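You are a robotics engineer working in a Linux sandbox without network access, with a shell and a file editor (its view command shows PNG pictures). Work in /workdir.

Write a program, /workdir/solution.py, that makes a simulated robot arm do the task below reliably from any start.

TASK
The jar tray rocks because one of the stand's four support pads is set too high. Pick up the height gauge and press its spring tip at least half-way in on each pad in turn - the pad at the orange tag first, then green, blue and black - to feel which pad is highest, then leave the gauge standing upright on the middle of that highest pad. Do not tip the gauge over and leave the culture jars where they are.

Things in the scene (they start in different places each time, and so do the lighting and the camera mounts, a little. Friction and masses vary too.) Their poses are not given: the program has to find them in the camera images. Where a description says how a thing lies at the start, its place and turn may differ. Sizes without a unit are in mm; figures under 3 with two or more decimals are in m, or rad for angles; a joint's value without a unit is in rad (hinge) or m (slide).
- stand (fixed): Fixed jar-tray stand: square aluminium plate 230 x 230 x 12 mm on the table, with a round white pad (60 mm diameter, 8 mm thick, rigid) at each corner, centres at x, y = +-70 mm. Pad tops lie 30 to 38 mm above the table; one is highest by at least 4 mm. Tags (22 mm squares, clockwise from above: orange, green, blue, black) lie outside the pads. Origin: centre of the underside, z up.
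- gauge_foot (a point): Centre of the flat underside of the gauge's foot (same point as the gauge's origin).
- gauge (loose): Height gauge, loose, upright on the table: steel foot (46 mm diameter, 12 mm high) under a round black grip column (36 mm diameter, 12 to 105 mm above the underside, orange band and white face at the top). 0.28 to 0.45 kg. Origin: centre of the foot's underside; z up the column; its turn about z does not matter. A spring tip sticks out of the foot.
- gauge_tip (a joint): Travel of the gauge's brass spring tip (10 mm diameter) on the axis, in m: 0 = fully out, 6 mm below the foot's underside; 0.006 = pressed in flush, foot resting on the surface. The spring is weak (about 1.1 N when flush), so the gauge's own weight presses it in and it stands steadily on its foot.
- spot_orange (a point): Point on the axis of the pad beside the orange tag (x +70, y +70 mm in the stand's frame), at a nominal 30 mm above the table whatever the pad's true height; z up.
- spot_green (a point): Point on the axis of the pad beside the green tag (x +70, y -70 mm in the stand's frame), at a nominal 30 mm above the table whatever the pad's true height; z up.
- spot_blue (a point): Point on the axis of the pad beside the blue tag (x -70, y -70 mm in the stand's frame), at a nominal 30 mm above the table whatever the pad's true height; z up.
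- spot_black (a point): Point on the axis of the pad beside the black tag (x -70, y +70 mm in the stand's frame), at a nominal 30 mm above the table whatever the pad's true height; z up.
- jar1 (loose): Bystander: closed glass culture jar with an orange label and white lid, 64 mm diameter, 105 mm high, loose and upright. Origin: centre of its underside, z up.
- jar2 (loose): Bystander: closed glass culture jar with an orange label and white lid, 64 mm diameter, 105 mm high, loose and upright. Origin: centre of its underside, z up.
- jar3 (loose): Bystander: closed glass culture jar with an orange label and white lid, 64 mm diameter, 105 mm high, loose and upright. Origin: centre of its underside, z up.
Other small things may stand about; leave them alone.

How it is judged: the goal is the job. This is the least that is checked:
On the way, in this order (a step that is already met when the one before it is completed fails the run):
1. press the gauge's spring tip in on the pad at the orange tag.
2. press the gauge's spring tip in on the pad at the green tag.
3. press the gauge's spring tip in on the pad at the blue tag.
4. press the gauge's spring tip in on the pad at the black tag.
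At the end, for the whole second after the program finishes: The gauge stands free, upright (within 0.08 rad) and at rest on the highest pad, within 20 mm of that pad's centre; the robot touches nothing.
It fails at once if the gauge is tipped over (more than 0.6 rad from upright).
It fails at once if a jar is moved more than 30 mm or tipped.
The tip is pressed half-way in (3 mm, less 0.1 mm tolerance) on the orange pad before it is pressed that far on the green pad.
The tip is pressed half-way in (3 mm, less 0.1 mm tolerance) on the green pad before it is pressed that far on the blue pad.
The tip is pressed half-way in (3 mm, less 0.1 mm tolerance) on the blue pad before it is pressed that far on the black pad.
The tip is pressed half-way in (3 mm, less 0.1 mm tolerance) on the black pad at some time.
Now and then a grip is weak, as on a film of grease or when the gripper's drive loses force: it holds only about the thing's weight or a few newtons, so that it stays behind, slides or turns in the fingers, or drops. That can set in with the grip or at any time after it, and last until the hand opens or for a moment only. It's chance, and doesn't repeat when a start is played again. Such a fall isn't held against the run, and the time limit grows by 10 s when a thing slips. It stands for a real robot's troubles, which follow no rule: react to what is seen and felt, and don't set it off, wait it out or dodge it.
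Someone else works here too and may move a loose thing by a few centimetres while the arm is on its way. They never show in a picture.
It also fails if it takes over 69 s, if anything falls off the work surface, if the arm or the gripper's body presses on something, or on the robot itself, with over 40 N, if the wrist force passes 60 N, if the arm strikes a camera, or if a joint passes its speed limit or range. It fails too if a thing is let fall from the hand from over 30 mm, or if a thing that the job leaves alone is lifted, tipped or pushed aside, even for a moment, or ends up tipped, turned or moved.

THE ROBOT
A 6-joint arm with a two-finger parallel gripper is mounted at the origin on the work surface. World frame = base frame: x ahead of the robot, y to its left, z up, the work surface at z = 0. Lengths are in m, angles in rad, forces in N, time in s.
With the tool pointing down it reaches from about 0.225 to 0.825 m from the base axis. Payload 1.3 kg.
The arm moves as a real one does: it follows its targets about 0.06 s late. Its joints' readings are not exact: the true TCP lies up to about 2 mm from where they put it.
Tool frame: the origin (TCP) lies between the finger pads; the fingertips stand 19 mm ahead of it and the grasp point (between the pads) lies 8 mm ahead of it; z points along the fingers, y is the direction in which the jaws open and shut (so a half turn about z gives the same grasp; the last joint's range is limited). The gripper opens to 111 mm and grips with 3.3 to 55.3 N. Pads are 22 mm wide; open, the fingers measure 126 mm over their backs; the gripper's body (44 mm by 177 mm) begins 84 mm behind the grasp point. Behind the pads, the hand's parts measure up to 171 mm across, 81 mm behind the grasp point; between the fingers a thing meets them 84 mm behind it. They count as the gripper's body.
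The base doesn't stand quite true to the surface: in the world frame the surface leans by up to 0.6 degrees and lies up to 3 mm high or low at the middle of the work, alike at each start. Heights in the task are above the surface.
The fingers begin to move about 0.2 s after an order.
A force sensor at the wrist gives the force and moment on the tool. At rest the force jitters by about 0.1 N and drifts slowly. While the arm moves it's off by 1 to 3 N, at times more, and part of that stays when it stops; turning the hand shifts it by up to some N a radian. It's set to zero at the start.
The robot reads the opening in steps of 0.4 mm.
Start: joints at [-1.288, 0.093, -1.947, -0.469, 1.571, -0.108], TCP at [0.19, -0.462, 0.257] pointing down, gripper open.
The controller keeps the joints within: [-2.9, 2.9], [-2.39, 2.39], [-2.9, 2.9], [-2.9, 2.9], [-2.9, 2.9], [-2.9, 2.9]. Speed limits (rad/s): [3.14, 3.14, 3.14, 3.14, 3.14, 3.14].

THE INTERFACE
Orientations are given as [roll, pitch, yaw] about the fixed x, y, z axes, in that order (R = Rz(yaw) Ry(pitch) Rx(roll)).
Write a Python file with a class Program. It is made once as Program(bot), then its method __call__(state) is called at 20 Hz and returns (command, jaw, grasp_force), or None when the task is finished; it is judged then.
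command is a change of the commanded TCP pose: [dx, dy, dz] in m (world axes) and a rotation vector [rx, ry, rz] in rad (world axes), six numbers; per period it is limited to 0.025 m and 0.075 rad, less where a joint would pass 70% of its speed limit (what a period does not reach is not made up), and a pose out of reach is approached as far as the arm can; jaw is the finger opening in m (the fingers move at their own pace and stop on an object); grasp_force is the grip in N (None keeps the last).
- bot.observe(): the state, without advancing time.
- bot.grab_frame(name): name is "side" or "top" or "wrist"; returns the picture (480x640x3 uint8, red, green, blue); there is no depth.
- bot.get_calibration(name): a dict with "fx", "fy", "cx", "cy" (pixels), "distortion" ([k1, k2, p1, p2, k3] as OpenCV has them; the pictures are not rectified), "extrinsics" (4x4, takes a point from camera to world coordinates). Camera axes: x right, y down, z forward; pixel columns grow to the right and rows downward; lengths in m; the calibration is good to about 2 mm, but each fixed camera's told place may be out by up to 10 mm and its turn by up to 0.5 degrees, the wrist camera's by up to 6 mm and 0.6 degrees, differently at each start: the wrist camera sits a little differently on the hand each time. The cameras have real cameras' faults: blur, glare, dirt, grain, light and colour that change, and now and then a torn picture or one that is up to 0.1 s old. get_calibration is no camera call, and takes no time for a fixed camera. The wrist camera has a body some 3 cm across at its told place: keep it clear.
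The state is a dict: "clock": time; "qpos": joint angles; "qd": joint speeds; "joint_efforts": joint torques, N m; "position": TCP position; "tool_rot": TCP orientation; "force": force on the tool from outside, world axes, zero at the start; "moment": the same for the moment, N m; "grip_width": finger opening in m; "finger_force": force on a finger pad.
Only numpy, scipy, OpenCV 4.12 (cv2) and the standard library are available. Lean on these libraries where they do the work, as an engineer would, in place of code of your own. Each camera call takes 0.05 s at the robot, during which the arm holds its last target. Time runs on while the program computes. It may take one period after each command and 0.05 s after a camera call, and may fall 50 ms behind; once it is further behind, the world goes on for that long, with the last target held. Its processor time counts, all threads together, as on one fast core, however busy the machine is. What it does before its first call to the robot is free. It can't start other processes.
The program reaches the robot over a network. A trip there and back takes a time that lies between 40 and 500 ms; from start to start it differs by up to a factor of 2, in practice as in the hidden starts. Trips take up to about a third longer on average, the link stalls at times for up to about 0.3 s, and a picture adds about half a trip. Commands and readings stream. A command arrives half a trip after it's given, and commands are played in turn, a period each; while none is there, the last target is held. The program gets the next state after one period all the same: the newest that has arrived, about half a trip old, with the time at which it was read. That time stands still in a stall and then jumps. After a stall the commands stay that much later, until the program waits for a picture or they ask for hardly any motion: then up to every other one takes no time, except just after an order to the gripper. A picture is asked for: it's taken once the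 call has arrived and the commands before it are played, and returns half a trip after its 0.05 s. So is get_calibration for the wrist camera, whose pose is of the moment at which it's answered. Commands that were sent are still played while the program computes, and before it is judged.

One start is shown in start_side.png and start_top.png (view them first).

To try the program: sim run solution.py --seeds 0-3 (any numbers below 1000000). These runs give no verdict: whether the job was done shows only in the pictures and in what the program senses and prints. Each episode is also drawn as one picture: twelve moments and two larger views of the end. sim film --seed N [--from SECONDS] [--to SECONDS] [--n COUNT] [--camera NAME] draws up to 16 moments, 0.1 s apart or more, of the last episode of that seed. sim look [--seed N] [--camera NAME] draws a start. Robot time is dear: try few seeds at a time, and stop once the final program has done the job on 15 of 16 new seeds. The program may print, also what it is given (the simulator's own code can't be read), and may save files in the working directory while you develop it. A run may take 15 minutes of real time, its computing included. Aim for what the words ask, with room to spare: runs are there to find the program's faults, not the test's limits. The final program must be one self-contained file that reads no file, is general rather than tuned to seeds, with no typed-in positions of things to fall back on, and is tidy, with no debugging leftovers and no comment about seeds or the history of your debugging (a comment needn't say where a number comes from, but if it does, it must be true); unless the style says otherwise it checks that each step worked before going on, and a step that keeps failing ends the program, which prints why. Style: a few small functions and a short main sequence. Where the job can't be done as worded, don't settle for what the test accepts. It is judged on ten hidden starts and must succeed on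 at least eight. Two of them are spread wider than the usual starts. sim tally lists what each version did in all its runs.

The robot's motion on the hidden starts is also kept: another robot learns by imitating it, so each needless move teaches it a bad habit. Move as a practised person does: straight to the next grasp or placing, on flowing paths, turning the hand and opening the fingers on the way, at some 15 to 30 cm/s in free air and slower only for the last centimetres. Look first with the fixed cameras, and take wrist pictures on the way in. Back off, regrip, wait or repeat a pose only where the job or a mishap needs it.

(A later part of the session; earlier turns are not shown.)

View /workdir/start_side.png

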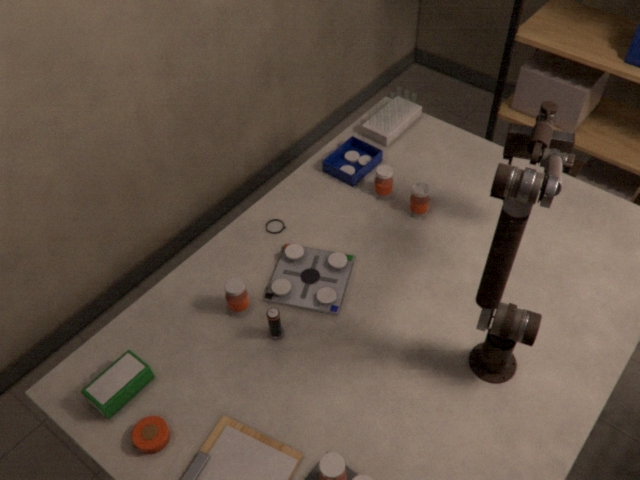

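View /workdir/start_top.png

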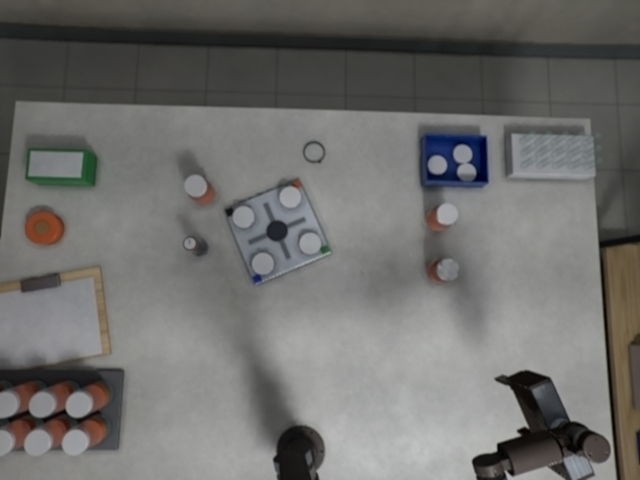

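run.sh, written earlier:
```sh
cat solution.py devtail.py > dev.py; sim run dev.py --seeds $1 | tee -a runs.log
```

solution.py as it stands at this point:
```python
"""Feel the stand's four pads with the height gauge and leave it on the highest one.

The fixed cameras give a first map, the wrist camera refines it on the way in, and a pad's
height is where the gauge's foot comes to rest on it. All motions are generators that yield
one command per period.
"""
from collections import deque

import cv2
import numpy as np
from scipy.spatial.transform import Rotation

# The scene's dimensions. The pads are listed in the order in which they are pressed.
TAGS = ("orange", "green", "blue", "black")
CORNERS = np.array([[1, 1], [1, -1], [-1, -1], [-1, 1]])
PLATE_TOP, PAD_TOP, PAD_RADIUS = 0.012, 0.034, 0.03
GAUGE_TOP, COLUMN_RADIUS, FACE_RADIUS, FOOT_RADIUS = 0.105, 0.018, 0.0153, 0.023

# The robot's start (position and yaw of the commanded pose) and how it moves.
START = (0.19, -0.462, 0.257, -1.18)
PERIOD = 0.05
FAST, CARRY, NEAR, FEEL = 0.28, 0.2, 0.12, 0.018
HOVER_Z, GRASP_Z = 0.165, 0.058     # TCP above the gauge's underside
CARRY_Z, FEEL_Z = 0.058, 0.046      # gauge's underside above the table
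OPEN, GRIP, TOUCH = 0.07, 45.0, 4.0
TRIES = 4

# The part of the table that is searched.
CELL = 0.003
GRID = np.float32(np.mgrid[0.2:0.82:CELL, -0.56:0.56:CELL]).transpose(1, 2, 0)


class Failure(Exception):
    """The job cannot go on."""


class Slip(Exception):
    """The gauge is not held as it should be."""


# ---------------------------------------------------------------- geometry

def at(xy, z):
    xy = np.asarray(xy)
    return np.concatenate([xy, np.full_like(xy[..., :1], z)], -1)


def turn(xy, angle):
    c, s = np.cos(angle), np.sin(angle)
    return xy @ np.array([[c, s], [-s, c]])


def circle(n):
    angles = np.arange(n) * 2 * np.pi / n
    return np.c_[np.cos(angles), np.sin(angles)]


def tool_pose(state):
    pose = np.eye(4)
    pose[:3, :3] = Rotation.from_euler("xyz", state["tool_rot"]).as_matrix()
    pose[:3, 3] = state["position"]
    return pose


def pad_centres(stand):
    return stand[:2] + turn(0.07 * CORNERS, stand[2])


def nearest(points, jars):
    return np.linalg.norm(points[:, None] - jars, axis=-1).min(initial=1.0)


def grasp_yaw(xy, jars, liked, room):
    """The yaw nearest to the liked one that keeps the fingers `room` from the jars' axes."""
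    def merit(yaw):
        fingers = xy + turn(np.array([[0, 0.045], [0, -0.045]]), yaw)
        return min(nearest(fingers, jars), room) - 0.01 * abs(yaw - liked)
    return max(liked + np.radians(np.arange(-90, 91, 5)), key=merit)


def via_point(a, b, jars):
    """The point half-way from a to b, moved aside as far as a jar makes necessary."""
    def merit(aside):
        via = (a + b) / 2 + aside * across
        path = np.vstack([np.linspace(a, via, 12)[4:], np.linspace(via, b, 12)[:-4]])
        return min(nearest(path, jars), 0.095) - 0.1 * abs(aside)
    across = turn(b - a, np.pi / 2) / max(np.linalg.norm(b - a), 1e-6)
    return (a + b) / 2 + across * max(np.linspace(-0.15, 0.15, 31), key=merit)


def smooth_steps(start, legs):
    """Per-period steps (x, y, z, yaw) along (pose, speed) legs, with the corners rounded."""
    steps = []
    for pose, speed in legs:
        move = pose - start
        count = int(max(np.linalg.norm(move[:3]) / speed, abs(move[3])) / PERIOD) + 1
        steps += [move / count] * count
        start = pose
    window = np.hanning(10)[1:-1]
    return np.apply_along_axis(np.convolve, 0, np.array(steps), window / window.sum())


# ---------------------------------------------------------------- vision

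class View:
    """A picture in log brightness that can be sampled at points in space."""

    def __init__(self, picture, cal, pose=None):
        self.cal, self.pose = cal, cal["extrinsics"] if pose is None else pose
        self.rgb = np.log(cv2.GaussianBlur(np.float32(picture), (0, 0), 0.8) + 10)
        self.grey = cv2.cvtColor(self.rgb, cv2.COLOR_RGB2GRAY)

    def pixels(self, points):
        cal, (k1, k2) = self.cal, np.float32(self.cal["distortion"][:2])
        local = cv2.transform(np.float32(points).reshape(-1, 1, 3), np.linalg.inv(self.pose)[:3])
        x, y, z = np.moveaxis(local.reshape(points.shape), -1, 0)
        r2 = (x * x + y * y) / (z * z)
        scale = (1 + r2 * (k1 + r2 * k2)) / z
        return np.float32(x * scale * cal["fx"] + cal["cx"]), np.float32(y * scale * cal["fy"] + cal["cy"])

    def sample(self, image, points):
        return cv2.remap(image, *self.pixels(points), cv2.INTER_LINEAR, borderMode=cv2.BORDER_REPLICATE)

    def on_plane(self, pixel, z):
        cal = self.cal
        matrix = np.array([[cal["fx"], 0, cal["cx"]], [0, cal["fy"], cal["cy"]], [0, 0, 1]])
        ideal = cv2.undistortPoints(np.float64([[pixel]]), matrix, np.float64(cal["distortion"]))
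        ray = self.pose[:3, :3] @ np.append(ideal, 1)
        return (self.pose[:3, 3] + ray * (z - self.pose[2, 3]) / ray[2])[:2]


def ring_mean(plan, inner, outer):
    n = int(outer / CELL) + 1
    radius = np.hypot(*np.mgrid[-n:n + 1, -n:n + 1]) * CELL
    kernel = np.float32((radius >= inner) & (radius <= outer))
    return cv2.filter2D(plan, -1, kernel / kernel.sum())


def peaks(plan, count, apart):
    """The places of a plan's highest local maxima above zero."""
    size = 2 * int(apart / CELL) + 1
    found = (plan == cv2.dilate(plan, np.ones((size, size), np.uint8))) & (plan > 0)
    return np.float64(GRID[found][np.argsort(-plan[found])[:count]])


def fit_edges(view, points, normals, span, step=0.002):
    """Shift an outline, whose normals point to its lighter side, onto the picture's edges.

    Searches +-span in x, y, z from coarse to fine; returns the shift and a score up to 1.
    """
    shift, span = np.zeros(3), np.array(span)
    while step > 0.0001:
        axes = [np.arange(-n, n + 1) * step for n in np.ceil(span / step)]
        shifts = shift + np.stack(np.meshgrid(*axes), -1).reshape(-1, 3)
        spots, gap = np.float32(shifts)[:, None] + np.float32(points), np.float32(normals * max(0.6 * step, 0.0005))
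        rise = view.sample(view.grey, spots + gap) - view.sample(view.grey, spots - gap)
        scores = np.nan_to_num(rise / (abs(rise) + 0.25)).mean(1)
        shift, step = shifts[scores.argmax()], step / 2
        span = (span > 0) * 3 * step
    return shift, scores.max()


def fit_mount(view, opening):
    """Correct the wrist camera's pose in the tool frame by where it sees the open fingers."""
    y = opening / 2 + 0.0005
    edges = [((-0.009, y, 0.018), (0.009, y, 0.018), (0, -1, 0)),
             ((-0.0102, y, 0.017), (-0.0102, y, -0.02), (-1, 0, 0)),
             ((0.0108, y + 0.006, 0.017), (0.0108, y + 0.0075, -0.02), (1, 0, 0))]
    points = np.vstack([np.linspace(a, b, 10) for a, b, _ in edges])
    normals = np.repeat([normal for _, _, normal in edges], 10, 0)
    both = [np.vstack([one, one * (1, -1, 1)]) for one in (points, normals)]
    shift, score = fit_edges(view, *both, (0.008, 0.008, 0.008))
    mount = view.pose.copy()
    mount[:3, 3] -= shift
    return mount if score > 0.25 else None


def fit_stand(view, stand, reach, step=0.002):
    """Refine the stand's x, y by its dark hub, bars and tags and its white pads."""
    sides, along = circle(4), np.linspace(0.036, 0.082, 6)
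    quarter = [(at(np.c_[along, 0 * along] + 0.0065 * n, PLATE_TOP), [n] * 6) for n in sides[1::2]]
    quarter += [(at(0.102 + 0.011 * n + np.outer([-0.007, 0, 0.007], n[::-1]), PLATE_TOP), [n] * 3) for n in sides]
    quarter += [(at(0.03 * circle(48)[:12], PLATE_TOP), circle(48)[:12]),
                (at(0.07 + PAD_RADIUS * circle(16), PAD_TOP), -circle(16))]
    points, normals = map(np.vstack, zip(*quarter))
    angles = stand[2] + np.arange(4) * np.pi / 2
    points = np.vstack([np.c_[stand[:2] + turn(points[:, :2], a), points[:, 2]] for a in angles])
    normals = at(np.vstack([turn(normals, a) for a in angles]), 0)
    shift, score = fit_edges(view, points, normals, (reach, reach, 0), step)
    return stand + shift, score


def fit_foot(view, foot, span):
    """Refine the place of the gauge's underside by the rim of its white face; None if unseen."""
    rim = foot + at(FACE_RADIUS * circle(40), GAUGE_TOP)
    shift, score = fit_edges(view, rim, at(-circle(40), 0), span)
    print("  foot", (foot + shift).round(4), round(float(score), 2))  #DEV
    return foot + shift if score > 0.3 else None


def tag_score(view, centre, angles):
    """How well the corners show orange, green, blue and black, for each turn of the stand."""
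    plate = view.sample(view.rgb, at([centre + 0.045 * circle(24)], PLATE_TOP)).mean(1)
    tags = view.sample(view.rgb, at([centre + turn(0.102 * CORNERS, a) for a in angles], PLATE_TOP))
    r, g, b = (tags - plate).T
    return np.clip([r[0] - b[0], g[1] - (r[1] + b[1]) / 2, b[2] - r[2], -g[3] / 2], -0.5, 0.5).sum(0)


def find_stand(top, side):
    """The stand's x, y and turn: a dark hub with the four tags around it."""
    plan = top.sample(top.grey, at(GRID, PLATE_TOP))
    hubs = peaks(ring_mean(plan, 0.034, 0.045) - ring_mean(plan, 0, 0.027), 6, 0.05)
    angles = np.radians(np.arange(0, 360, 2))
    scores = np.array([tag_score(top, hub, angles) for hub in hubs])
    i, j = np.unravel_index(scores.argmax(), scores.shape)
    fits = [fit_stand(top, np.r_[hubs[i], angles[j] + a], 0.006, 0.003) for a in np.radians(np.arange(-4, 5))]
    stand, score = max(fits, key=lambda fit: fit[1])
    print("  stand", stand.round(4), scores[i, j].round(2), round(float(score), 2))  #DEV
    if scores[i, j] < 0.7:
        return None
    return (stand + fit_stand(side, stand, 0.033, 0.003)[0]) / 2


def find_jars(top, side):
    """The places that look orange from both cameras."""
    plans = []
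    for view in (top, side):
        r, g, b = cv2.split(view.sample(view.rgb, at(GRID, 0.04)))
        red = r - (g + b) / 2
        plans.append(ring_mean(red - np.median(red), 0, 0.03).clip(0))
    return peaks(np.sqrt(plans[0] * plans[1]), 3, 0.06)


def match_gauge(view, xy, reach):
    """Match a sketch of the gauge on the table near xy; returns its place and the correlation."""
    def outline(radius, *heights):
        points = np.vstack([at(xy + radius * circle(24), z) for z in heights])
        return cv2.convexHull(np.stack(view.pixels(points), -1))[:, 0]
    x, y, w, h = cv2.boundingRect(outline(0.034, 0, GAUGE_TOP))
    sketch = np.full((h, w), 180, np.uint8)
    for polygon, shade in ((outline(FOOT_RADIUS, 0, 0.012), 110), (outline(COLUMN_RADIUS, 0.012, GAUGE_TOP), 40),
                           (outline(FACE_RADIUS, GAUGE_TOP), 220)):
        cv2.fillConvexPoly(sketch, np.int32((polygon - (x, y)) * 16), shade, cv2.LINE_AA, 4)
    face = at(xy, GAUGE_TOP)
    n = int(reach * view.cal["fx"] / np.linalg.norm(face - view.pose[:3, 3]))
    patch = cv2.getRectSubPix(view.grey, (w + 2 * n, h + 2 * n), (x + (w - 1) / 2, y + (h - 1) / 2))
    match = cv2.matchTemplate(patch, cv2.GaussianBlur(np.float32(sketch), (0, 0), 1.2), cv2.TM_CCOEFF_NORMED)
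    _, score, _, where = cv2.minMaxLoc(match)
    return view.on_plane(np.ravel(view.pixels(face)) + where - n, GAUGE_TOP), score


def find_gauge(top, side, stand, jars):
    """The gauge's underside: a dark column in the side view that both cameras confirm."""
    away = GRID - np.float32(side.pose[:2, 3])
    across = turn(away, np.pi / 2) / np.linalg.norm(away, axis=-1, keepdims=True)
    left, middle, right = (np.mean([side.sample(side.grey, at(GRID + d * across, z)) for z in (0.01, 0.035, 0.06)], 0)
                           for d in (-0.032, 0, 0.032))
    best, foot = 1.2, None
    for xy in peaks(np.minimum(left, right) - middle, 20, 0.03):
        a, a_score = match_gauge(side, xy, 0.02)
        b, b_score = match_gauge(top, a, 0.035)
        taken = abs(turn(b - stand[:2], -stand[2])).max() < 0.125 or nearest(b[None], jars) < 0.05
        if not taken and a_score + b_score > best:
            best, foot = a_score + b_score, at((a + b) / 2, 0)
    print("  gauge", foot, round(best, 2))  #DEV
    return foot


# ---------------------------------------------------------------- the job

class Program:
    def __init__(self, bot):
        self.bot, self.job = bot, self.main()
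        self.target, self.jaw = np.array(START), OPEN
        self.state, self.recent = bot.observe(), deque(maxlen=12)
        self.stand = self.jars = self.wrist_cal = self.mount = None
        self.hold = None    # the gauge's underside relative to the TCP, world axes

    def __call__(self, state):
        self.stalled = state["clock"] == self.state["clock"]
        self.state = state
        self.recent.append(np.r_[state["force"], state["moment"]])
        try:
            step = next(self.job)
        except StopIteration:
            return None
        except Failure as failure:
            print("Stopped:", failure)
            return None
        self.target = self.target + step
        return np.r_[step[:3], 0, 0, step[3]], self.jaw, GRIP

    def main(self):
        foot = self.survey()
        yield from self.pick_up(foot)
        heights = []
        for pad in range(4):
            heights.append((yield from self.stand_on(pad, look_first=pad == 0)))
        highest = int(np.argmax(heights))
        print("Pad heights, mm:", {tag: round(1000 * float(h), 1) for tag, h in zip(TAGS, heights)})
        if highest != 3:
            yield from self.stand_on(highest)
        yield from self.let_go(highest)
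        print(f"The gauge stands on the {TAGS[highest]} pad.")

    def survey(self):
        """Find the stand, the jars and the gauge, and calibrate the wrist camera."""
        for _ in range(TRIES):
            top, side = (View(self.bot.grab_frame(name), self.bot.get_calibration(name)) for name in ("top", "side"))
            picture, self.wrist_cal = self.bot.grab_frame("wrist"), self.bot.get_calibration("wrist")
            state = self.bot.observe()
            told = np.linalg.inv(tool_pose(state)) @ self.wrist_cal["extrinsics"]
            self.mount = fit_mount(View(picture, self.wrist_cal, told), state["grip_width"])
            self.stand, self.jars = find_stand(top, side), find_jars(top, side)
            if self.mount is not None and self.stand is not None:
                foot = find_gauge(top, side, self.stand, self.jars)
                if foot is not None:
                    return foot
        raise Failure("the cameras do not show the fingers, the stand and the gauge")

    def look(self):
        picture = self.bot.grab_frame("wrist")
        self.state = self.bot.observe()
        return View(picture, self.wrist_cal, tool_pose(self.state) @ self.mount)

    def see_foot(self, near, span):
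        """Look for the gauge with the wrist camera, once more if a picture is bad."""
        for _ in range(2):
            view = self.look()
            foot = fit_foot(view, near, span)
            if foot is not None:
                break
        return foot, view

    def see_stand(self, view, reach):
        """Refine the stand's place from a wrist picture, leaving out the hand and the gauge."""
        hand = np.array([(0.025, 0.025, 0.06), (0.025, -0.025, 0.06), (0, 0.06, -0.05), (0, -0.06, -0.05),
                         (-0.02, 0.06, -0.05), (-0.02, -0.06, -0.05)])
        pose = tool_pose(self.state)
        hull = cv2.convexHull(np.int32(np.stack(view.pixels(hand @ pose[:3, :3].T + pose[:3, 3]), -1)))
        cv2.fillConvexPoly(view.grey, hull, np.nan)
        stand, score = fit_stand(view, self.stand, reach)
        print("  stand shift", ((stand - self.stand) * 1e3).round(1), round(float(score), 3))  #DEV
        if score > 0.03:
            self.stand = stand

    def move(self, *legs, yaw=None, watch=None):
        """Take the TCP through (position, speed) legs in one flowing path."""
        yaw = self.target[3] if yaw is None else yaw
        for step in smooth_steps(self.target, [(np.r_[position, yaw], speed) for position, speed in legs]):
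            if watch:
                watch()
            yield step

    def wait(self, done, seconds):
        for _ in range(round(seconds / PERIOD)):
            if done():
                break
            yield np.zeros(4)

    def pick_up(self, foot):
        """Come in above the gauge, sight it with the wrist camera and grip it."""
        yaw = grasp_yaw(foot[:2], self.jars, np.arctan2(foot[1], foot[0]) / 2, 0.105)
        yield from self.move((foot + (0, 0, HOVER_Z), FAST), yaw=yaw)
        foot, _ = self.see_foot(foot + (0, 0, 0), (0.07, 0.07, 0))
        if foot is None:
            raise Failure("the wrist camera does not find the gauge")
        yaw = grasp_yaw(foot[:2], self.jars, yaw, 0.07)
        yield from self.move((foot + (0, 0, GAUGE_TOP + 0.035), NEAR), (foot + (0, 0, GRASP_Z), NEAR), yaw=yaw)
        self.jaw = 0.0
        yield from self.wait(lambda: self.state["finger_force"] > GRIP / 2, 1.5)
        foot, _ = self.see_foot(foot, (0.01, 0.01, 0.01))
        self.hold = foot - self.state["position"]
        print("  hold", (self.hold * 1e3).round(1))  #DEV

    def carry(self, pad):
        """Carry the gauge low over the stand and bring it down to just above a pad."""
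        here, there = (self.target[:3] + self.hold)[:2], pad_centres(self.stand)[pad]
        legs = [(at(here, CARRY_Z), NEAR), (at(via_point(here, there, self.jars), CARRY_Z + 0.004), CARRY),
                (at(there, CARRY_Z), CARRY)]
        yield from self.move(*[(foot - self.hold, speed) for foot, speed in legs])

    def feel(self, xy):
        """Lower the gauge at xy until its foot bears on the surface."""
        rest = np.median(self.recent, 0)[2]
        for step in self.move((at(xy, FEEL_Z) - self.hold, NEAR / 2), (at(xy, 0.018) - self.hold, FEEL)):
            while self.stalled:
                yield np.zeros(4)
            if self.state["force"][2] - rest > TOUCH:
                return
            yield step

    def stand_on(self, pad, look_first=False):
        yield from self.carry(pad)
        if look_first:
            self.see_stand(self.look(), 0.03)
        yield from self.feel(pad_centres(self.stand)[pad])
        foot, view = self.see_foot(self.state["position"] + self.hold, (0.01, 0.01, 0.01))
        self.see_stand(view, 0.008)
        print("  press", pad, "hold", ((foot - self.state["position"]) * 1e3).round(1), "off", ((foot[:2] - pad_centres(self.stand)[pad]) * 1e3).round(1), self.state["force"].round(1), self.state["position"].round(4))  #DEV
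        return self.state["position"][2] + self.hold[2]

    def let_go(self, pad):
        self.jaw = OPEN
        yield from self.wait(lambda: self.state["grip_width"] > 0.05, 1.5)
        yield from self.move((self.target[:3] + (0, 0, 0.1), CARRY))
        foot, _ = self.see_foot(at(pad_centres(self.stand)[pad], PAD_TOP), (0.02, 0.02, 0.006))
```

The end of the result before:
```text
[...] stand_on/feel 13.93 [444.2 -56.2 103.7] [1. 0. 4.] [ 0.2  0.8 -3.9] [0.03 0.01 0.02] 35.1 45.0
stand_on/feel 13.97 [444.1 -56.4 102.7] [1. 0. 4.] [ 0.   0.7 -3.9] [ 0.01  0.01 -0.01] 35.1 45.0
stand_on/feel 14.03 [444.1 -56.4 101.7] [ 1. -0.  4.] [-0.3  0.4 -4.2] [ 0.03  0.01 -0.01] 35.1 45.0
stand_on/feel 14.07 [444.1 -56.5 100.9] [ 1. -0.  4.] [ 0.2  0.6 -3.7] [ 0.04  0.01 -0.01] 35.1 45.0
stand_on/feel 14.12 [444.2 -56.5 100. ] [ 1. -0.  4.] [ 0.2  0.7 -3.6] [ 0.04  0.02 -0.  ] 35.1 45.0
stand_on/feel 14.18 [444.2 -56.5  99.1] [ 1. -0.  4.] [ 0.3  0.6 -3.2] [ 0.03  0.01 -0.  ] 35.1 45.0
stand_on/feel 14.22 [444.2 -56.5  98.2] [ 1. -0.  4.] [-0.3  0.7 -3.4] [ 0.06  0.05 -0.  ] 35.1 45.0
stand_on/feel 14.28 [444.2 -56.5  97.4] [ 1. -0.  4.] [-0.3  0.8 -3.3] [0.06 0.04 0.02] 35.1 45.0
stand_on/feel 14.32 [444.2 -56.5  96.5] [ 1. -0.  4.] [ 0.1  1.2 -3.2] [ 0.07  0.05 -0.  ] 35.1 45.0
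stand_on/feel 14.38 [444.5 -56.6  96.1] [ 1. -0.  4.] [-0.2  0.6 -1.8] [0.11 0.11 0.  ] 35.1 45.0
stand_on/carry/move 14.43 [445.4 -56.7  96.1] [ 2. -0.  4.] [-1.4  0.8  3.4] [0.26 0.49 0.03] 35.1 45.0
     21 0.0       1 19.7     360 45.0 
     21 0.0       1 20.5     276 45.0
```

```bash
cd /workdir; python3 - <<'E'
s=open('solution.py').read()
a=s.index('# ---------------------------------------------------------------- the job')
s=s[:a]+'''# ---------------------------------------------------------------- the job

class Program:
    def __init__(self, bot):
        self.bot, self.job = bot, self.main()
        self.target, self.jaw = np.array(START), OPEN
        self.state, self.stalled, self.forces = bot.observe(), False, deque(maxlen=5)
        self.stand = self.jars = self.wrist_cal = self.mount = None
        self.stand_sighted = False
        self.hold = None        # the gauge's underside relative to the TCP, world axes
        self.hanging = None     # the wrist force with the gauge in the air
        self.todo = [0, 1, 2, 3]

    def __call__(self, state):
        self.stalled = state["clock"] == self.state["clock"]
        self.state = state
        if not self.stalled:
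            self.forces.append(state["force"])
        try:
            step = next(self.job)
        except StopIteration:
            return None
        except Failure as failure:
            print("Stopped:", failure)
            return None
        self.target = self.target + step
        return np.r_[step[:3], 0, 0, step[3]], self.jaw, GRIP

    def main(self):
        foot = yield from self.approach(self.survey())
        for _ in range(TRIES):
            try:
                yield from self.pick_up(foot)
                pad = yield from self.compare_pads()
            except Slip as slip:
                print(f"Gripping anew at {self.state['clock']:.1f} s: {slip}")
                foot = yield from self.set_down()
                continue
            foot = yield from self.let_go()
            miss = np.linalg.norm(foot[:2] - pad_centres(self.stand)[pad])
            if miss < CENTRED:
                print(f"The gauge stands on the {TAGS[pad]} pad, {1000 * miss:.0f} mm from its centre.")
                return
            self.todo = [pad]
        raise Failure("the gauge keeps slipping or missing the pad")

    # ---- looking

    def survey(self):
        """Find the stand, the jars and the gauge, and calibrate the wrist camera."""
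        for _ in range(TRIES):
            top, side = (View(self.bot.grab_frame(name), self.bot.get_calibration(name)) for name in ("top", "side"))
            picture, self.wrist_cal = self.bot.grab_frame("wrist"), self.bot.get_calibration("wrist")
            state = self.bot.observe()
            told = np.linalg.inv(tool_pose(state)) @ self.wrist_cal["extrinsics"]
            self.mount = fit_mount(View(picture, self.wrist_cal, told), state["grip_width"])
            self.stand, self.jars = find_stand(top, side), find_jars(top, side)
            if self.mount is not None and self.stand is not None:
                foot = find_gauge(top, side, self.stand, self.jars)
                if foot is not None:
                    return foot
        raise Failure("the cameras do not show the fingers, the stand and the gauge")

    def look(self):
        picture = self.bot.grab_frame("wrist")
        self.state = self.bot.observe()
        return View(picture, self.wrist_cal, tool_pose(self.state) @ self.mount)

    def sight_gauge(self, near):
        """Find the standing gauge from above, rising for a wider view if it is not there."""
        for reach, rise in ((0.06, 0), (0.09, 0), (0.14, 0.1)):
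            if rise:
                yield from self.move((self.target[:3] + (0, 0, rise), CARRY))
            view = self.look()
            foot, _ = fit_foot(view, near, (reach, reach, 0))
            foot, score = fit_foot(view, foot, (0.008, 0.008, 0.036))
            if score > 0.42:
                level = min((0, PLATE_TOP, PAD_TOP), key=lambda z: abs(z - foot[2]))
                return fit_foot(view, at(foot[:2], level), (0.008, 0.008, 0))[0]
        raise Failure("the wrist camera finds no upright gauge")

    def sight_stand(self, view):
        """Refine the stand's place from a wrist picture, leaving out the hand and the gauge."""
        hand = np.array([(0.025, 0.025, 0.06), (0, 0.06, -0.05), (-0.02, 0.06, -0.05)])
        pose = tool_pose(self.state)
        hand = np.vstack([hand, hand * (1, -1, 1)]) @ pose[:3, :3].T + pose[:3, 3]
        cv2.fillConvexPoly(view.grey, cv2.convexHull(np.int32(np.stack(view.pixels(hand), -1))), np.nan)
        stand, score = fit_stand(view, self.stand, 0.008 if self.stand_sighted else 0.028)
        print("  stand shift", ((stand - self.stand) * 1e3).round(1), round(float(score), 3))  #DEV
        if score > 0.03:
            self.stand = stand
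        self.stand_sighted = True

    def check_hold(self):
        """Take a wrist picture and raise Slip unless the gauge sits firmly where it was gripped."""
        for _ in range(2):
            view = self.look()
            expected = tool_pose(self.state) @ self.in_hand
            foot, score = fit_foot(view, expected[:3], (0, 0, 0.07))
            slide = foot[2] - expected[2] if score > 0.15 else np.nan
            print("  slide", round(slide * 1e3, 2))  #DEV
            if abs(slide) < 0.0025 and self.gripping():
                return view
        self.hold[2] += np.nan_to_num(slide)
        raise Slip(f"it has slid {1000 * slide:.0f} mm, finger force {self.state['finger_force']:.0f} N")

    # ---- moving

    def move(self, *legs, yaw=None):
        """Take the TCP through (position, speed) legs in one flowing path."""
        yaw = self.target[3] if yaw is None else yaw
        yield from smooth_steps(self.target, [(np.r_[position, yaw], speed) for position, speed in legs])

    def wait(self, done, seconds):
        for _ in range(round(seconds / PERIOD)):
            if done():
                return True
            yield np.zeros(4)
        return False

    def held_foot(self):
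        return self.state["position"] + self.hold

    def gripping(self):
        return self.state["finger_force"] > 0.7 * GRIP and abs(self.state["grip_width"] - 2 * COLUMN_RADIUS) < 0.004

    def load(self):
        return self.state["force"][2] - self.hanging[2]

    def carry(self, legs):
        """Take the gauge's underside through the legs; stop when it bears, bumps or comes loose."""
        start, firm = self.held_foot(), self.gripping()
        in_air = 0 if self.load() > TOUCH / 2 else 5
        for step in self.move(*[(foot - self.hold, speed) for foot, speed in legs]):
            foot, (fx, fy, fz) = self.held_foot(), np.mean(self.forces, 0) - self.hanging
            in_air += np.linalg.norm(foot - start) > 0.006
            landing = np.linalg.norm(foot - legs[-1][0]) < 0.03
            if landing:
                yield from self.wait(lambda: not self.stalled, 0.5)
                if in_air >= 5 and self.load() > TOUCH:
                    return
            elif firm and (not self.gripping() or in_air >= 5 and (fz > 2.3 or np.hypot(fx, fy) > 5)):
                print("  ALARM", self.state["clock"], fx, fy, fz)  #DEV
                self.trouble = foot[:2]
                return
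            yield step

    # ---- the steps

    def approach(self, foot):
        """Fly to above the gauge, turning the fingers clear of the jars, and sight it."""
        yaw = grasp_yaw(foot[:2], self.jars, np.arctan2(foot[1], foot[0]) / 2, 0.105)
        yield from self.move((foot + (0, 0, HOVER_Z), FAST), yaw=yaw)
        return (yield from self.sight_gauge(foot))

    def pick_up(self, foot):
        """Grip the gauge deep, so that a slide leaves it between the fingers, and lift it a little."""
        self.hold, self.trouble = np.array([0, 0, -GRASP_Z]), None
        entry = at(foot[:2], min(foot[2] + GAUGE_TOP + 0.035, self.target[2]))
        yaw = grasp_yaw(foot[:2], self.jars, self.target[3], 0.07)
        yield from self.move((entry, NEAR), (foot - self.hold, NEAR), yaw=yaw)
        self.jaw = SHUT
        if not (yield from self.wait(self.gripping, 1.2)):
            raise Slip("the fingers do not close firmly on it")
        for _ in range(2):
            seen, score = fit_foot(self.look(), foot, (0.012, 0.012, 0))
            if score > 0.15:
                break
        self.hold = seen - self.state["position"]
        self.in_hand = np.linalg.inv(tool_pose(self.state)) @ np.r_[seen, 1]
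        print("  hold", (self.hold * 1e3).round(1), self.state["position"].round(4))  #DEV
        if score < 0.15 or np.linalg.norm(self.hold[:2]) > 0.008:
            raise Slip("it is not in the middle of the fingers")
        yield from self.move((self.target[:3] + (0, 0, LIFT), NEAR))
        self.check_hold()
        self.hanging = self.state["force"]

    def route(self, pad):
        """Legs for the gauge's underside: low over the table, over the pads, slowly down on one."""
        here, there = self.target[:3] + self.hold, pad_centres(self.stand)[pad]
        legs = []
        if np.linalg.norm(there - here[:2]) > 0.035 or self.load() > TOUCH / 2:
            via = via_point(here[:2], there, self.jars)
            path = np.vstack([np.linspace(here[:2], via, 20), np.linspace(via, there, 20)])
            climb = np.argmax(from_centre(path, self.stand) < PLATE_HALF + 0.06)
            legs = [(at(xy, CARRY_Z), speed) for xy, speed in ((path[climb], CARRY if climb else NEAR), (path[max(climb, 20)], CARRY), (there, CARRY))]
        if self.stand_sighted:
            legs += [(at(there, FEEL_Z), NEAR / 2), (at(there, PAD_TOP - 0.016), FEEL)]
        return legs or [(at(there, CARRY_Z), NEAR)]

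    def press(self, pad):
        """Press the gauge on the middle of a pad until its foot bears; returns the pad's height."""
        for _ in range(TRIES):
            yield from self.carry(self.route(pad))
            self.sight_stand(self.check_hold())
            self.trouble, foot = None, self.held_foot()
            print("  press", pad, "off", ((foot[:2] - pad_centres(self.stand)[pad]) * 1e3).round(1), "load", self.load().round(1), foot.round(4))  #DEV
            centred = np.linalg.norm(foot[:2] - pad_centres(self.stand)[pad]) < CENTRED
            if centred and self.load() > 0.75 * TOUCH and abs(foot[2] - PAD_TOP) < 0.012:
                return foot[2]
        raise Failure(f"the gauge does not come to rest on the {TAGS[pad]} pad")

    def compare_pads(self):
        """Press the pads that are still to do and end on the highest; returns that pad."""
        heights = {}
        while self.todo:
            pad = self.todo[0]
            try:
                heights[pad] = yield from self.press(pad)
            except Slip:
                # Heights compare only within one grip, so the best pad so far is felt again.
                if heights and best not in self.todo:
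                    self.todo.append(best)
                raise
            print(f"{TAGS[pad]} pad: {1000 * heights[pad]:.1f} mm")
            best = max(heights, key=heights.get)
            self.todo = self.todo[1:] or ([best] if best != pad else [])
        return best

    def set_down(self):
        """After a slip, stand the gauge on the nearest flat place, open and find it again."""
        foot = self.held_foot()
        if self.state["grip_width"] > SHUT + 0.003:
            where = foot[:2] if self.trouble is None else self.trouble
            spot = flat_spot(at(where, foot[2]), self.stand, max(self.todo[0], 3 * (len(self.todo) < 4 and 3 not in self.todo)))
            yield from self.move((at(spot[:2], foot[2]) - self.hold, NEAR / 2))
        return (yield from self.let_go())

    def let_go(self):
        """Open, rise clear of the gauge and see where it stands."""
        foot = self.held_foot()
        self.jaw = OPEN
        if not (yield from self.wait(lambda: self.state["grip_width"] > 0.046, 1.5)):
            raise Failure("the fingers do not open")
        yield from self.move((at(self.target[:2], foot[2] + HOVER_Z), CARRY))
        return (yield from self.sight_gauge(foot))
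'''
a=s.index('def fit_foot'); b=s.index('def tag_score')
s=s[:a]+'''def fit_foot(view, foot, span):
    """Refine the place of the gauge's underside by the rim of its white face."""
    rim = foot + at(FACE_RADIUS * circle(40), GAUGE_TOP)
    shift, score = fit_edges(view, rim, at(-circle(40), 0), span)
    print("    foot", (foot + shift).round(4), round(float(score), 2))  #DEV
    return foot + shift, score


'''+s[b:]
s=s.replace('''def nearest(''','''def from_centre(xy, stand):
    """The half side of the square around the stand's centre on which xy lies."""
    return abs(turn(xy - stand[:2], -stand[2])).max(-1)


def flat_spot(foot, stand, pads):
    """The nearest place, no higher than the foot, where the gauge stands flat."""
    outward = max(1, (PLATE_HALF + 0.035) / max(from_centre(foot[:2], stand), 0.001))
    spots = np.vstack([at(stand[:2] + (foot[:2] - stand[:2]) * outward, 0),
                       at(stand[:2] + turn(np.vstack([0.07 * circle(4), (0, 0)]), stand[2]), PLATE_TOP),
                       at(pad_centres(stand)[:pads + 1], PAD_TOP)])
    spots = spots[spots[:, 2] <= max(foot[2] + 0.008, 0)]
    return spots[np.linalg.norm(spots - foot, axis=1).argmin()]


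def nearest(''')
s=s.replace("abs(turn(b - stand[:2], -stand[2])).max() < 0.125","from_centre(b, stand) < PLATE_HALF + 0.01")
s=s.replace("PLATE_TOP, PAD_TOP, PAD_RADIUS = 0.012, 0.034, 0.03","PLATE_HALF, PLATE_TOP, PAD_TOP, PAD_RADIUS = 0.115, 0.012, 0.034, 0.03")
s=s.replace("0.28, 0.2, 0.12, 0.018","0.28, 0.2, 0.12, 0.022").replace("0.165, 0.058 ","0.165, 0.06 ").replace("CARRY_Z, FEEL_Z = 0.058, 0.046 ","LIFT, CARRY_Z, FEEL_Z = 0.018, 0.056, 0.045 ")
s=s.replace("OPEN, GRIP, TOUCH = 0.07, 45.0, 4.0","OPEN, SHUT, GRIP, TOUCH = 0.07, 0.028, 45.0, 4.0\nCENTRED = 0.012").replace("np.hanning(10)","np.hanning(12)")
open('solution.py','w').write(s)
E
sh run.sh 0-3
```

```text
seed 0: ran (23.28 s, 0.12 s of it while the program computed)
  peaks (forces smoothed over 0.04 s; joint_speed as a share of its limit): {'wrist_N': 9.15, 'joint_speed': 0.27}
  printed:
      stand [ 0.6208 -0.1265  3.2463] 1.6 0.19
      gauge [0.45853922 0.30587785 0.        ] 1.82
        foot [0.4624 0.3008 0.    ] 0.75
        foot [ 0.4622  0.3006 -0.0005] 0.75
        foot [0.4624 0.3008 0.    ] 0.75
        foot [0.4615 0.3001 0.    ] 0.53
      hold [ -1.3  -0.7 -60.5] [0.4628 0.3008 0.0605]
        foot [0.4601 0.2984 0.016 ] 0.44
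      slide -0.13
        foot [ 0.5479 -0.1965  0.0568] 0.52
      slide 0.25
      stand shift [7.5 1.5 0. ] 0.127
      press 0 off [-7.3 -2. ] load -0.5 [ 0.5478 -0.1966  0.0565]
        foot [ 0.5607 -0.1956  0.0362] 0.38
      slide 2.75
        foot [ 0.5607 -0.1956  0.0355] 0.37
      slide 2.0
      stand shift [-2.6 -7.   0. ] 0.111
      press 0 off [7.4 6.4] load 12.2 [ 0.5598 -0.1952  0.0335]
    orange pad: 33.5 mm
        foot [ 0.5413 -0.063   0.0404] 0.47
      slide 1.63
      stand shift [ 0.1 -1.3  0. ] 0.158
      press 1 off [2.8 0.7] load 9.2 [ 0.5407 -0.063   0.0388]
    green pad: 38.8 mm
        foot [ 0.6821 -0.0497  0.0344] 0.44
      slide 1.88
      stand shift [-1.4  0.   0. ] 0.049
      press 2 off [ 5.5 -0.6] load 10.2 [ 0.6813 -0.0496  0.0326]
    blue pad: 32.6 mm
        foot [ 0.6945 -0.1884  0.0356] 0.46
      slide 1.63
      stand shift [0.9 1.6 0. ] 0.049
      press 3 off [ 2.5 -1.7] load 9.4 [ 0.6938 -0.1883  0.034 ]
    black pad: 34.0 mm
        foot [ 0.5415 -0.0651  0.0408] 0.35
      slide 1.88
      stand shift [ 0.6 -1.4  0. ] 0.183
      press 1 off [ 2.7 -1.3] load 11.6 [ 0.5408 -0.0647  0.0389]
    green pad: 38.9 mm
        foot [ 0.54   -0.0642  0.0389] 0.77
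        foot [ 0.5404 -0.0642  0.04  ] 0.77
        foot [ 0.5383 -0.0643  0.034 ] 0.71
    The gauge stands on the green pad, 1 mm from its centre.
    LOG ex/r2209496.pkl
seed 1: ran (22.74 s, 0.11 s of it while the program computed)
  peaks (forces smoothed over 0.04 s; joint_speed as a share of its limit): {'wrist_N': 8.04, 'joint_speed': 0.24}
  printed:
      stand [ 0.5718 -0.0461  2.81  ] 1.89 0.18
      gauge [0.56238157 0.2936614  0.        ] 1.75
        foot [0.5705 0.2905 0.    ] 0.7
        foot [5.706e-01 2.905e-01 4.000e-04] 0.7
        foot [0.5705 0.2905 0.    ] 0.7
        foot [0.568  0.2898 0.    ] 0.54
      hold [ -3.1  -0.5 -60.7] [0.5711 0.2903 0.0607]
        foot [0.5656 0.2886 0.0128] 0.51
      slide -2.12
        foot [ 0.4829 -0.0968  0.0563] 0.53
      slide -0.75
      stand shift [ 8.4 -4.6  0. ] 0.138
      press 0 off [-7.8  4.6] load -0.4 [ 0.4828 -0.0968  0.057 ]
        foot [ 0.496  -0.1027  0.0395] 0.49
      slide 0.88
      stand shift [ 0.6 -1.3  0. ] 0.167
      press 0 off [4.  0.1] load 10.1 [ 0.4952 -0.1025  0.0386]
    orange pad: 38.6 mm
        foot [0.5416 0.029  0.0325] 0.51
      slide 1.25
      stand shift [-1.1  0.3  0. ] 0.187
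      press 1 off [ 5.2 -0.9] load 12.0 [0.5409 0.0291 0.0313]
    green pad: 31.3 mm
        foot [ 0.6735 -0.0163  0.0331] 0.48
      slide 1.5
      stand shift [-1.4  1.1  0. ] 0.057
      press 2 off [ 5.9 -1.8] load 9.3 [ 0.6727 -0.0163  0.0317]
    blue pad: 31.7 mm
        foot [ 0.625  -0.1482  0.0334] 0.52
      slide 1.0
      stand shift [3. 0. 0.] 0.088
      press 3 off [ 0.3 -1.2] load 9.8 [ 0.6244 -0.148   0.0324]
    black pad: 32.4 mm
        foot [ 0.4964 -0.1016  0.0396] 0.52
      slide 1.0
      stand shift [-0.2 -1.1  0. ] 0.164
      press 0 off [4.2 1. ] load 11.9 [ 0.4957 -0.1014  0.0386]
    orange pad: 38.6 mm
        foot [ 0.4958 -0.1013  0.0386] 0.74
        foot [ 0.4957 -0.1013  0.0383] 0.74
        foot [ 0.4942 -0.1012  0.034 ] 0.71
    The gauge stands on the orange pad, 3 mm from its centre.
    LOG ex/r2209494.pkl
seed 2: ran (24.69 s, 0.14 s of it while the program computed)
  peaks (forces smoothed over 0.04 s; joint_speed as a share of its limit): {'wrist_N': 19.9, 'joint_speed': 0.26}; upsets: ['gauge was moved 19 mm at 3.6 s']
  printed:
      stand [ 0.5435 -0.0777  3.7176] 2.0 0.21
      gauge [0.50469059 0.35925358 0.        ] 1.73
        foot [0.5093 0.345  0.    ] 0.75
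        foot [5.094e-01 3.451e-01 4.000e-04] 0.75
        foot [0.5093 0.345  0.    ] 0.75
        foot [0.5081 0.3451 0.    ] 0.53
      hold [ -1.6  -0.1 -60.7] [0.5097 0.3452 0.0607]
        foot [0.5062 0.3432 0.0142] 0.45
      slide -1.0
        foot [ 0.5273 -0.1677  0.0571] 0.46
      slide 0.38
      stand shift [-10.8  -2.6   0. ] 0.13
      press 0 off [11.2  3.3] load -0.6 [ 0.5271 -0.1679  0.0567]
        foot [ 0.5194 -0.1735  0.0343] 0.39
      slide 1.63
      stand shift [ 0.2 -3.   0. ] 0.13
      press 0 off [2.6 1. ] load 11.3 [ 0.5188 -0.1732  0.0327]
    orange pad: 32.7 mm
        foot [ 0.4448 -0.0589  0.039 ] 0.35
      slide 1.63
      stand shift [-0.6 -2.3  0. ] 0.147
      press 1 off [4.6 0.5] load 14.4 [ 0.4439 -0.0586  0.0374]
    green pad: 37.4 mm
        foot [0.5625 0.0166 0.0341] 0.44
      slide 1.75
      stand shift [-2.2  2.3  0. ] 0.102
      press 2 off [ 7.1 -2.9] load 13.4 [0.5616 0.0165 0.0324]
    blue pad: 32.4 mm
        foot [ 0.6365 -0.0996  0.0346] 0.38
      slide 1.88
      stand shift [ 0.  -0.1  0. ] 0.031
      press 3 off [ 4.7 -1.2] load 14.2 [ 0.6354 -0.0993  0.0328]
    black pad: 32.8 mm
        foot [ 0.4456 -0.058   0.0231] 0.22
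      slide -14.25
        foot [ 0.4456 -0.058   0.0398] 0.35
      slide 2.38
      stand shift [ 0.8 -1.8  0. ] 0.148
      press 1 off [6.3 1.1] load 23.0 [ 0.4441 -0.0576  0.0374]
    green pad: 37.4 mm
        foot [ 0.4443 -0.0584  0.0374] 0.75
        foot [ 0.4441 -0.0584  0.0368] 0.75
        foot [ 0.4432 -0.0584  0.034 ] 0.73
    The gauge stands on the green pad, 5 mm from its centre.
    LOG ex/r2209486.pkl
seed 3: ran (46.13 s, 0.19 s of it while the program computed)
  peaks (forces smoothed over 0.04 s; joint_speed as a share of its limit): {'wrist_N': 9.98, 'joint_speed': 0.29}; upsets: ['gauge was moved 25 mm at 3.1 s']
  printed:
      stand [ 0.5397 -0.1033  0.5236] 1.94 0.2
      gauge [0.62244745 0.29955658 0.        ] 1.55
        foot [0.6142 0.3271 0.    ] 0.75
        foot [0.6147 0.3263 0.0018] 0.75
        foot [0.6142 0.3271 0.    ] 0.75
        foot [0.6089 0.3293 0.    ] 0.43
      hold [ -6.7   4.  -60.8] [0.6157 0.3253 0.0608]
        foot [0.6053 0.3293 0.0137] 0.31
      slide -0.13
        foot [ 0.5681 -0.0096  0.0567] 0.43
      slide 0.13
      stand shift [-4.1 11.4  0. ] 0.162
      press 0 off [  4.6 -11.4] load 0.9 [ 0.5682 -0.0097  0.0566]
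        foot [0.5671 0.0015 0.0334] 0.42
      slide 1.13
      stand shift [ 0.9 -0.8  0. ] 0.157
      press 0 off [2.1 0.6] load 9.9 [0.5666 0.0016 0.0324]
    orange pad: 32.4 mm
        foot [ 0.6393 -0.1233  0.022 ] 0.27
      slide -16.5
        foot [ 0.6393 -0.1233  0.0222] 0.28
      slide -16.25
    Gripping anew at 13.4 s: it has slid -16 mm, finger force 45 N
        foot [ 0.5717 -0.1539  0.0194] 0.74
        foot [ 0.5703 -0.1525  0.0148] 0.76
        foot [ 0.5695 -0.1517  0.012 ] 0.75
        foot [ 0.5703 -0.1531  0.012 ] 0.59
      hold [  0.4  -0.4 -60.6] [ 0.5699 -0.1527  0.0726]
        foot [ 0.5685 -0.1516  0.0276] 0.57
      slide 0.13
        foot [ 0.6391 -0.1199  0.0387] 0.54
      slide 1.63
      stand shift [2.  3.3 0. ] 0.034
      press 1 off [ 1.9 -2.6] load 9.1 [ 0.6384 -0.1196  0.0371]
    green pad: 37.1 mm
        foot [ 0.5182 -0.1914  0.032 ] 0.56
      slide 2.25
      stand shift [ 0.2 -1.8  0. ] 0.074
      press 2 off [ 2.2 -2.1] load 10.4 [ 0.5176 -0.1909  0.0297]
    blue pad: 29.7 mm
        foot [ 0.4496 -0.0693  0.0315] 0.5
      slide 2.5
        foot [ 0.4497 -0.0693  0.032 ] 0.46
      slide 3.0
    Gripping anew at 26.1 s: it has slid 3 mm, finger force 45 N
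        foot [ 0.4472 -0.0674  0.0319] 0.79
        foot [ 0.447  -0.0673  0.0316] 0.79
        foot [ 0.4475 -0.0679  0.034 ] 0.78
        foot [ 0.4534 -0.0742  0.034 ] 0.43
      hold [  5.4  -5.5 -60.6] [ 0.448  -0.0687  0.0946]
        foot [ 0.452  -0.0729  0.0491] 0.42
      slide -1.25
        foot [ 0.449  -0.0684  0.0361] 0.36
      slide 2.13
      stand shift [-1.2 -2.8  0. ] 0.124
      press 3 off [4.2 2. ] load 10.9 [ 0.4484 -0.0683  0.0339]
    black pad: 33.9 mm
        foot [ 0.5708 -0.0015  0.0383] 0.39
      slide 3.13
        foot [ 0.5711 -0.0014  0.0383] 0.37
      slide 3.13
    Gripping anew at 34.5 s: it has slid 3 mm, finger force 45 N
        foot [0.5623 0.0044 0.0383] 0.73
        foot [0.5609 0.0061 0.0322] 0.78
        foot [0.5613 0.0056 0.034 ] 0.78
        foot [ 0.5674 -0.0007  0.034 ] 0.42
      hold [  5.7  -5.5 -60.6] [0.5617 0.0048 0.0946]
        foot [5.656e-01 5.000e-04 4.840e-02] 0.41
      slide -1.25
        foot [ 5.686e-01 -1.000e-04  3.520e-02] 0.35
      slide 1.25
      stand shift [-1.   0.8  0. ] 0.147
      press 0 off [ 3.6 -0.7] load 7.8 [ 5.681e-01 -2.000e-04  3.390e-02]
    orange pad: 33.9 mm
        foot [ 0.6398 -0.1215  0.0435] 0.41
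      slide 3.25
        foot [ 0.6399 -0.1214  0.0427] 0.4
      slide 2.5
    Gripping anew at 42.7 s: it has slid 3 mm, finger force 45 N
        foot [ 0.6332 -0.1156  0.0427] 0.77
        foot [ 0.6322 -0.1144  0.0386] 0.79
        foot [ 0.6314 -0.1133  0.034 ] 0.77
    Stopped: the gauge keeps slipping or missing the pad
    LOG ex/r2209727.pkl
seed 0 drawn, picture: /workdir/pics/film_25_0.png
seed 1 drawn, picture: /workdir/pics/film_25_1.png
seed 2 drawn, picture: /workdir/pics/film_25_2.png
seed 3 drawn, picture: /workdir/pics/film_25_3.png
4 run
```

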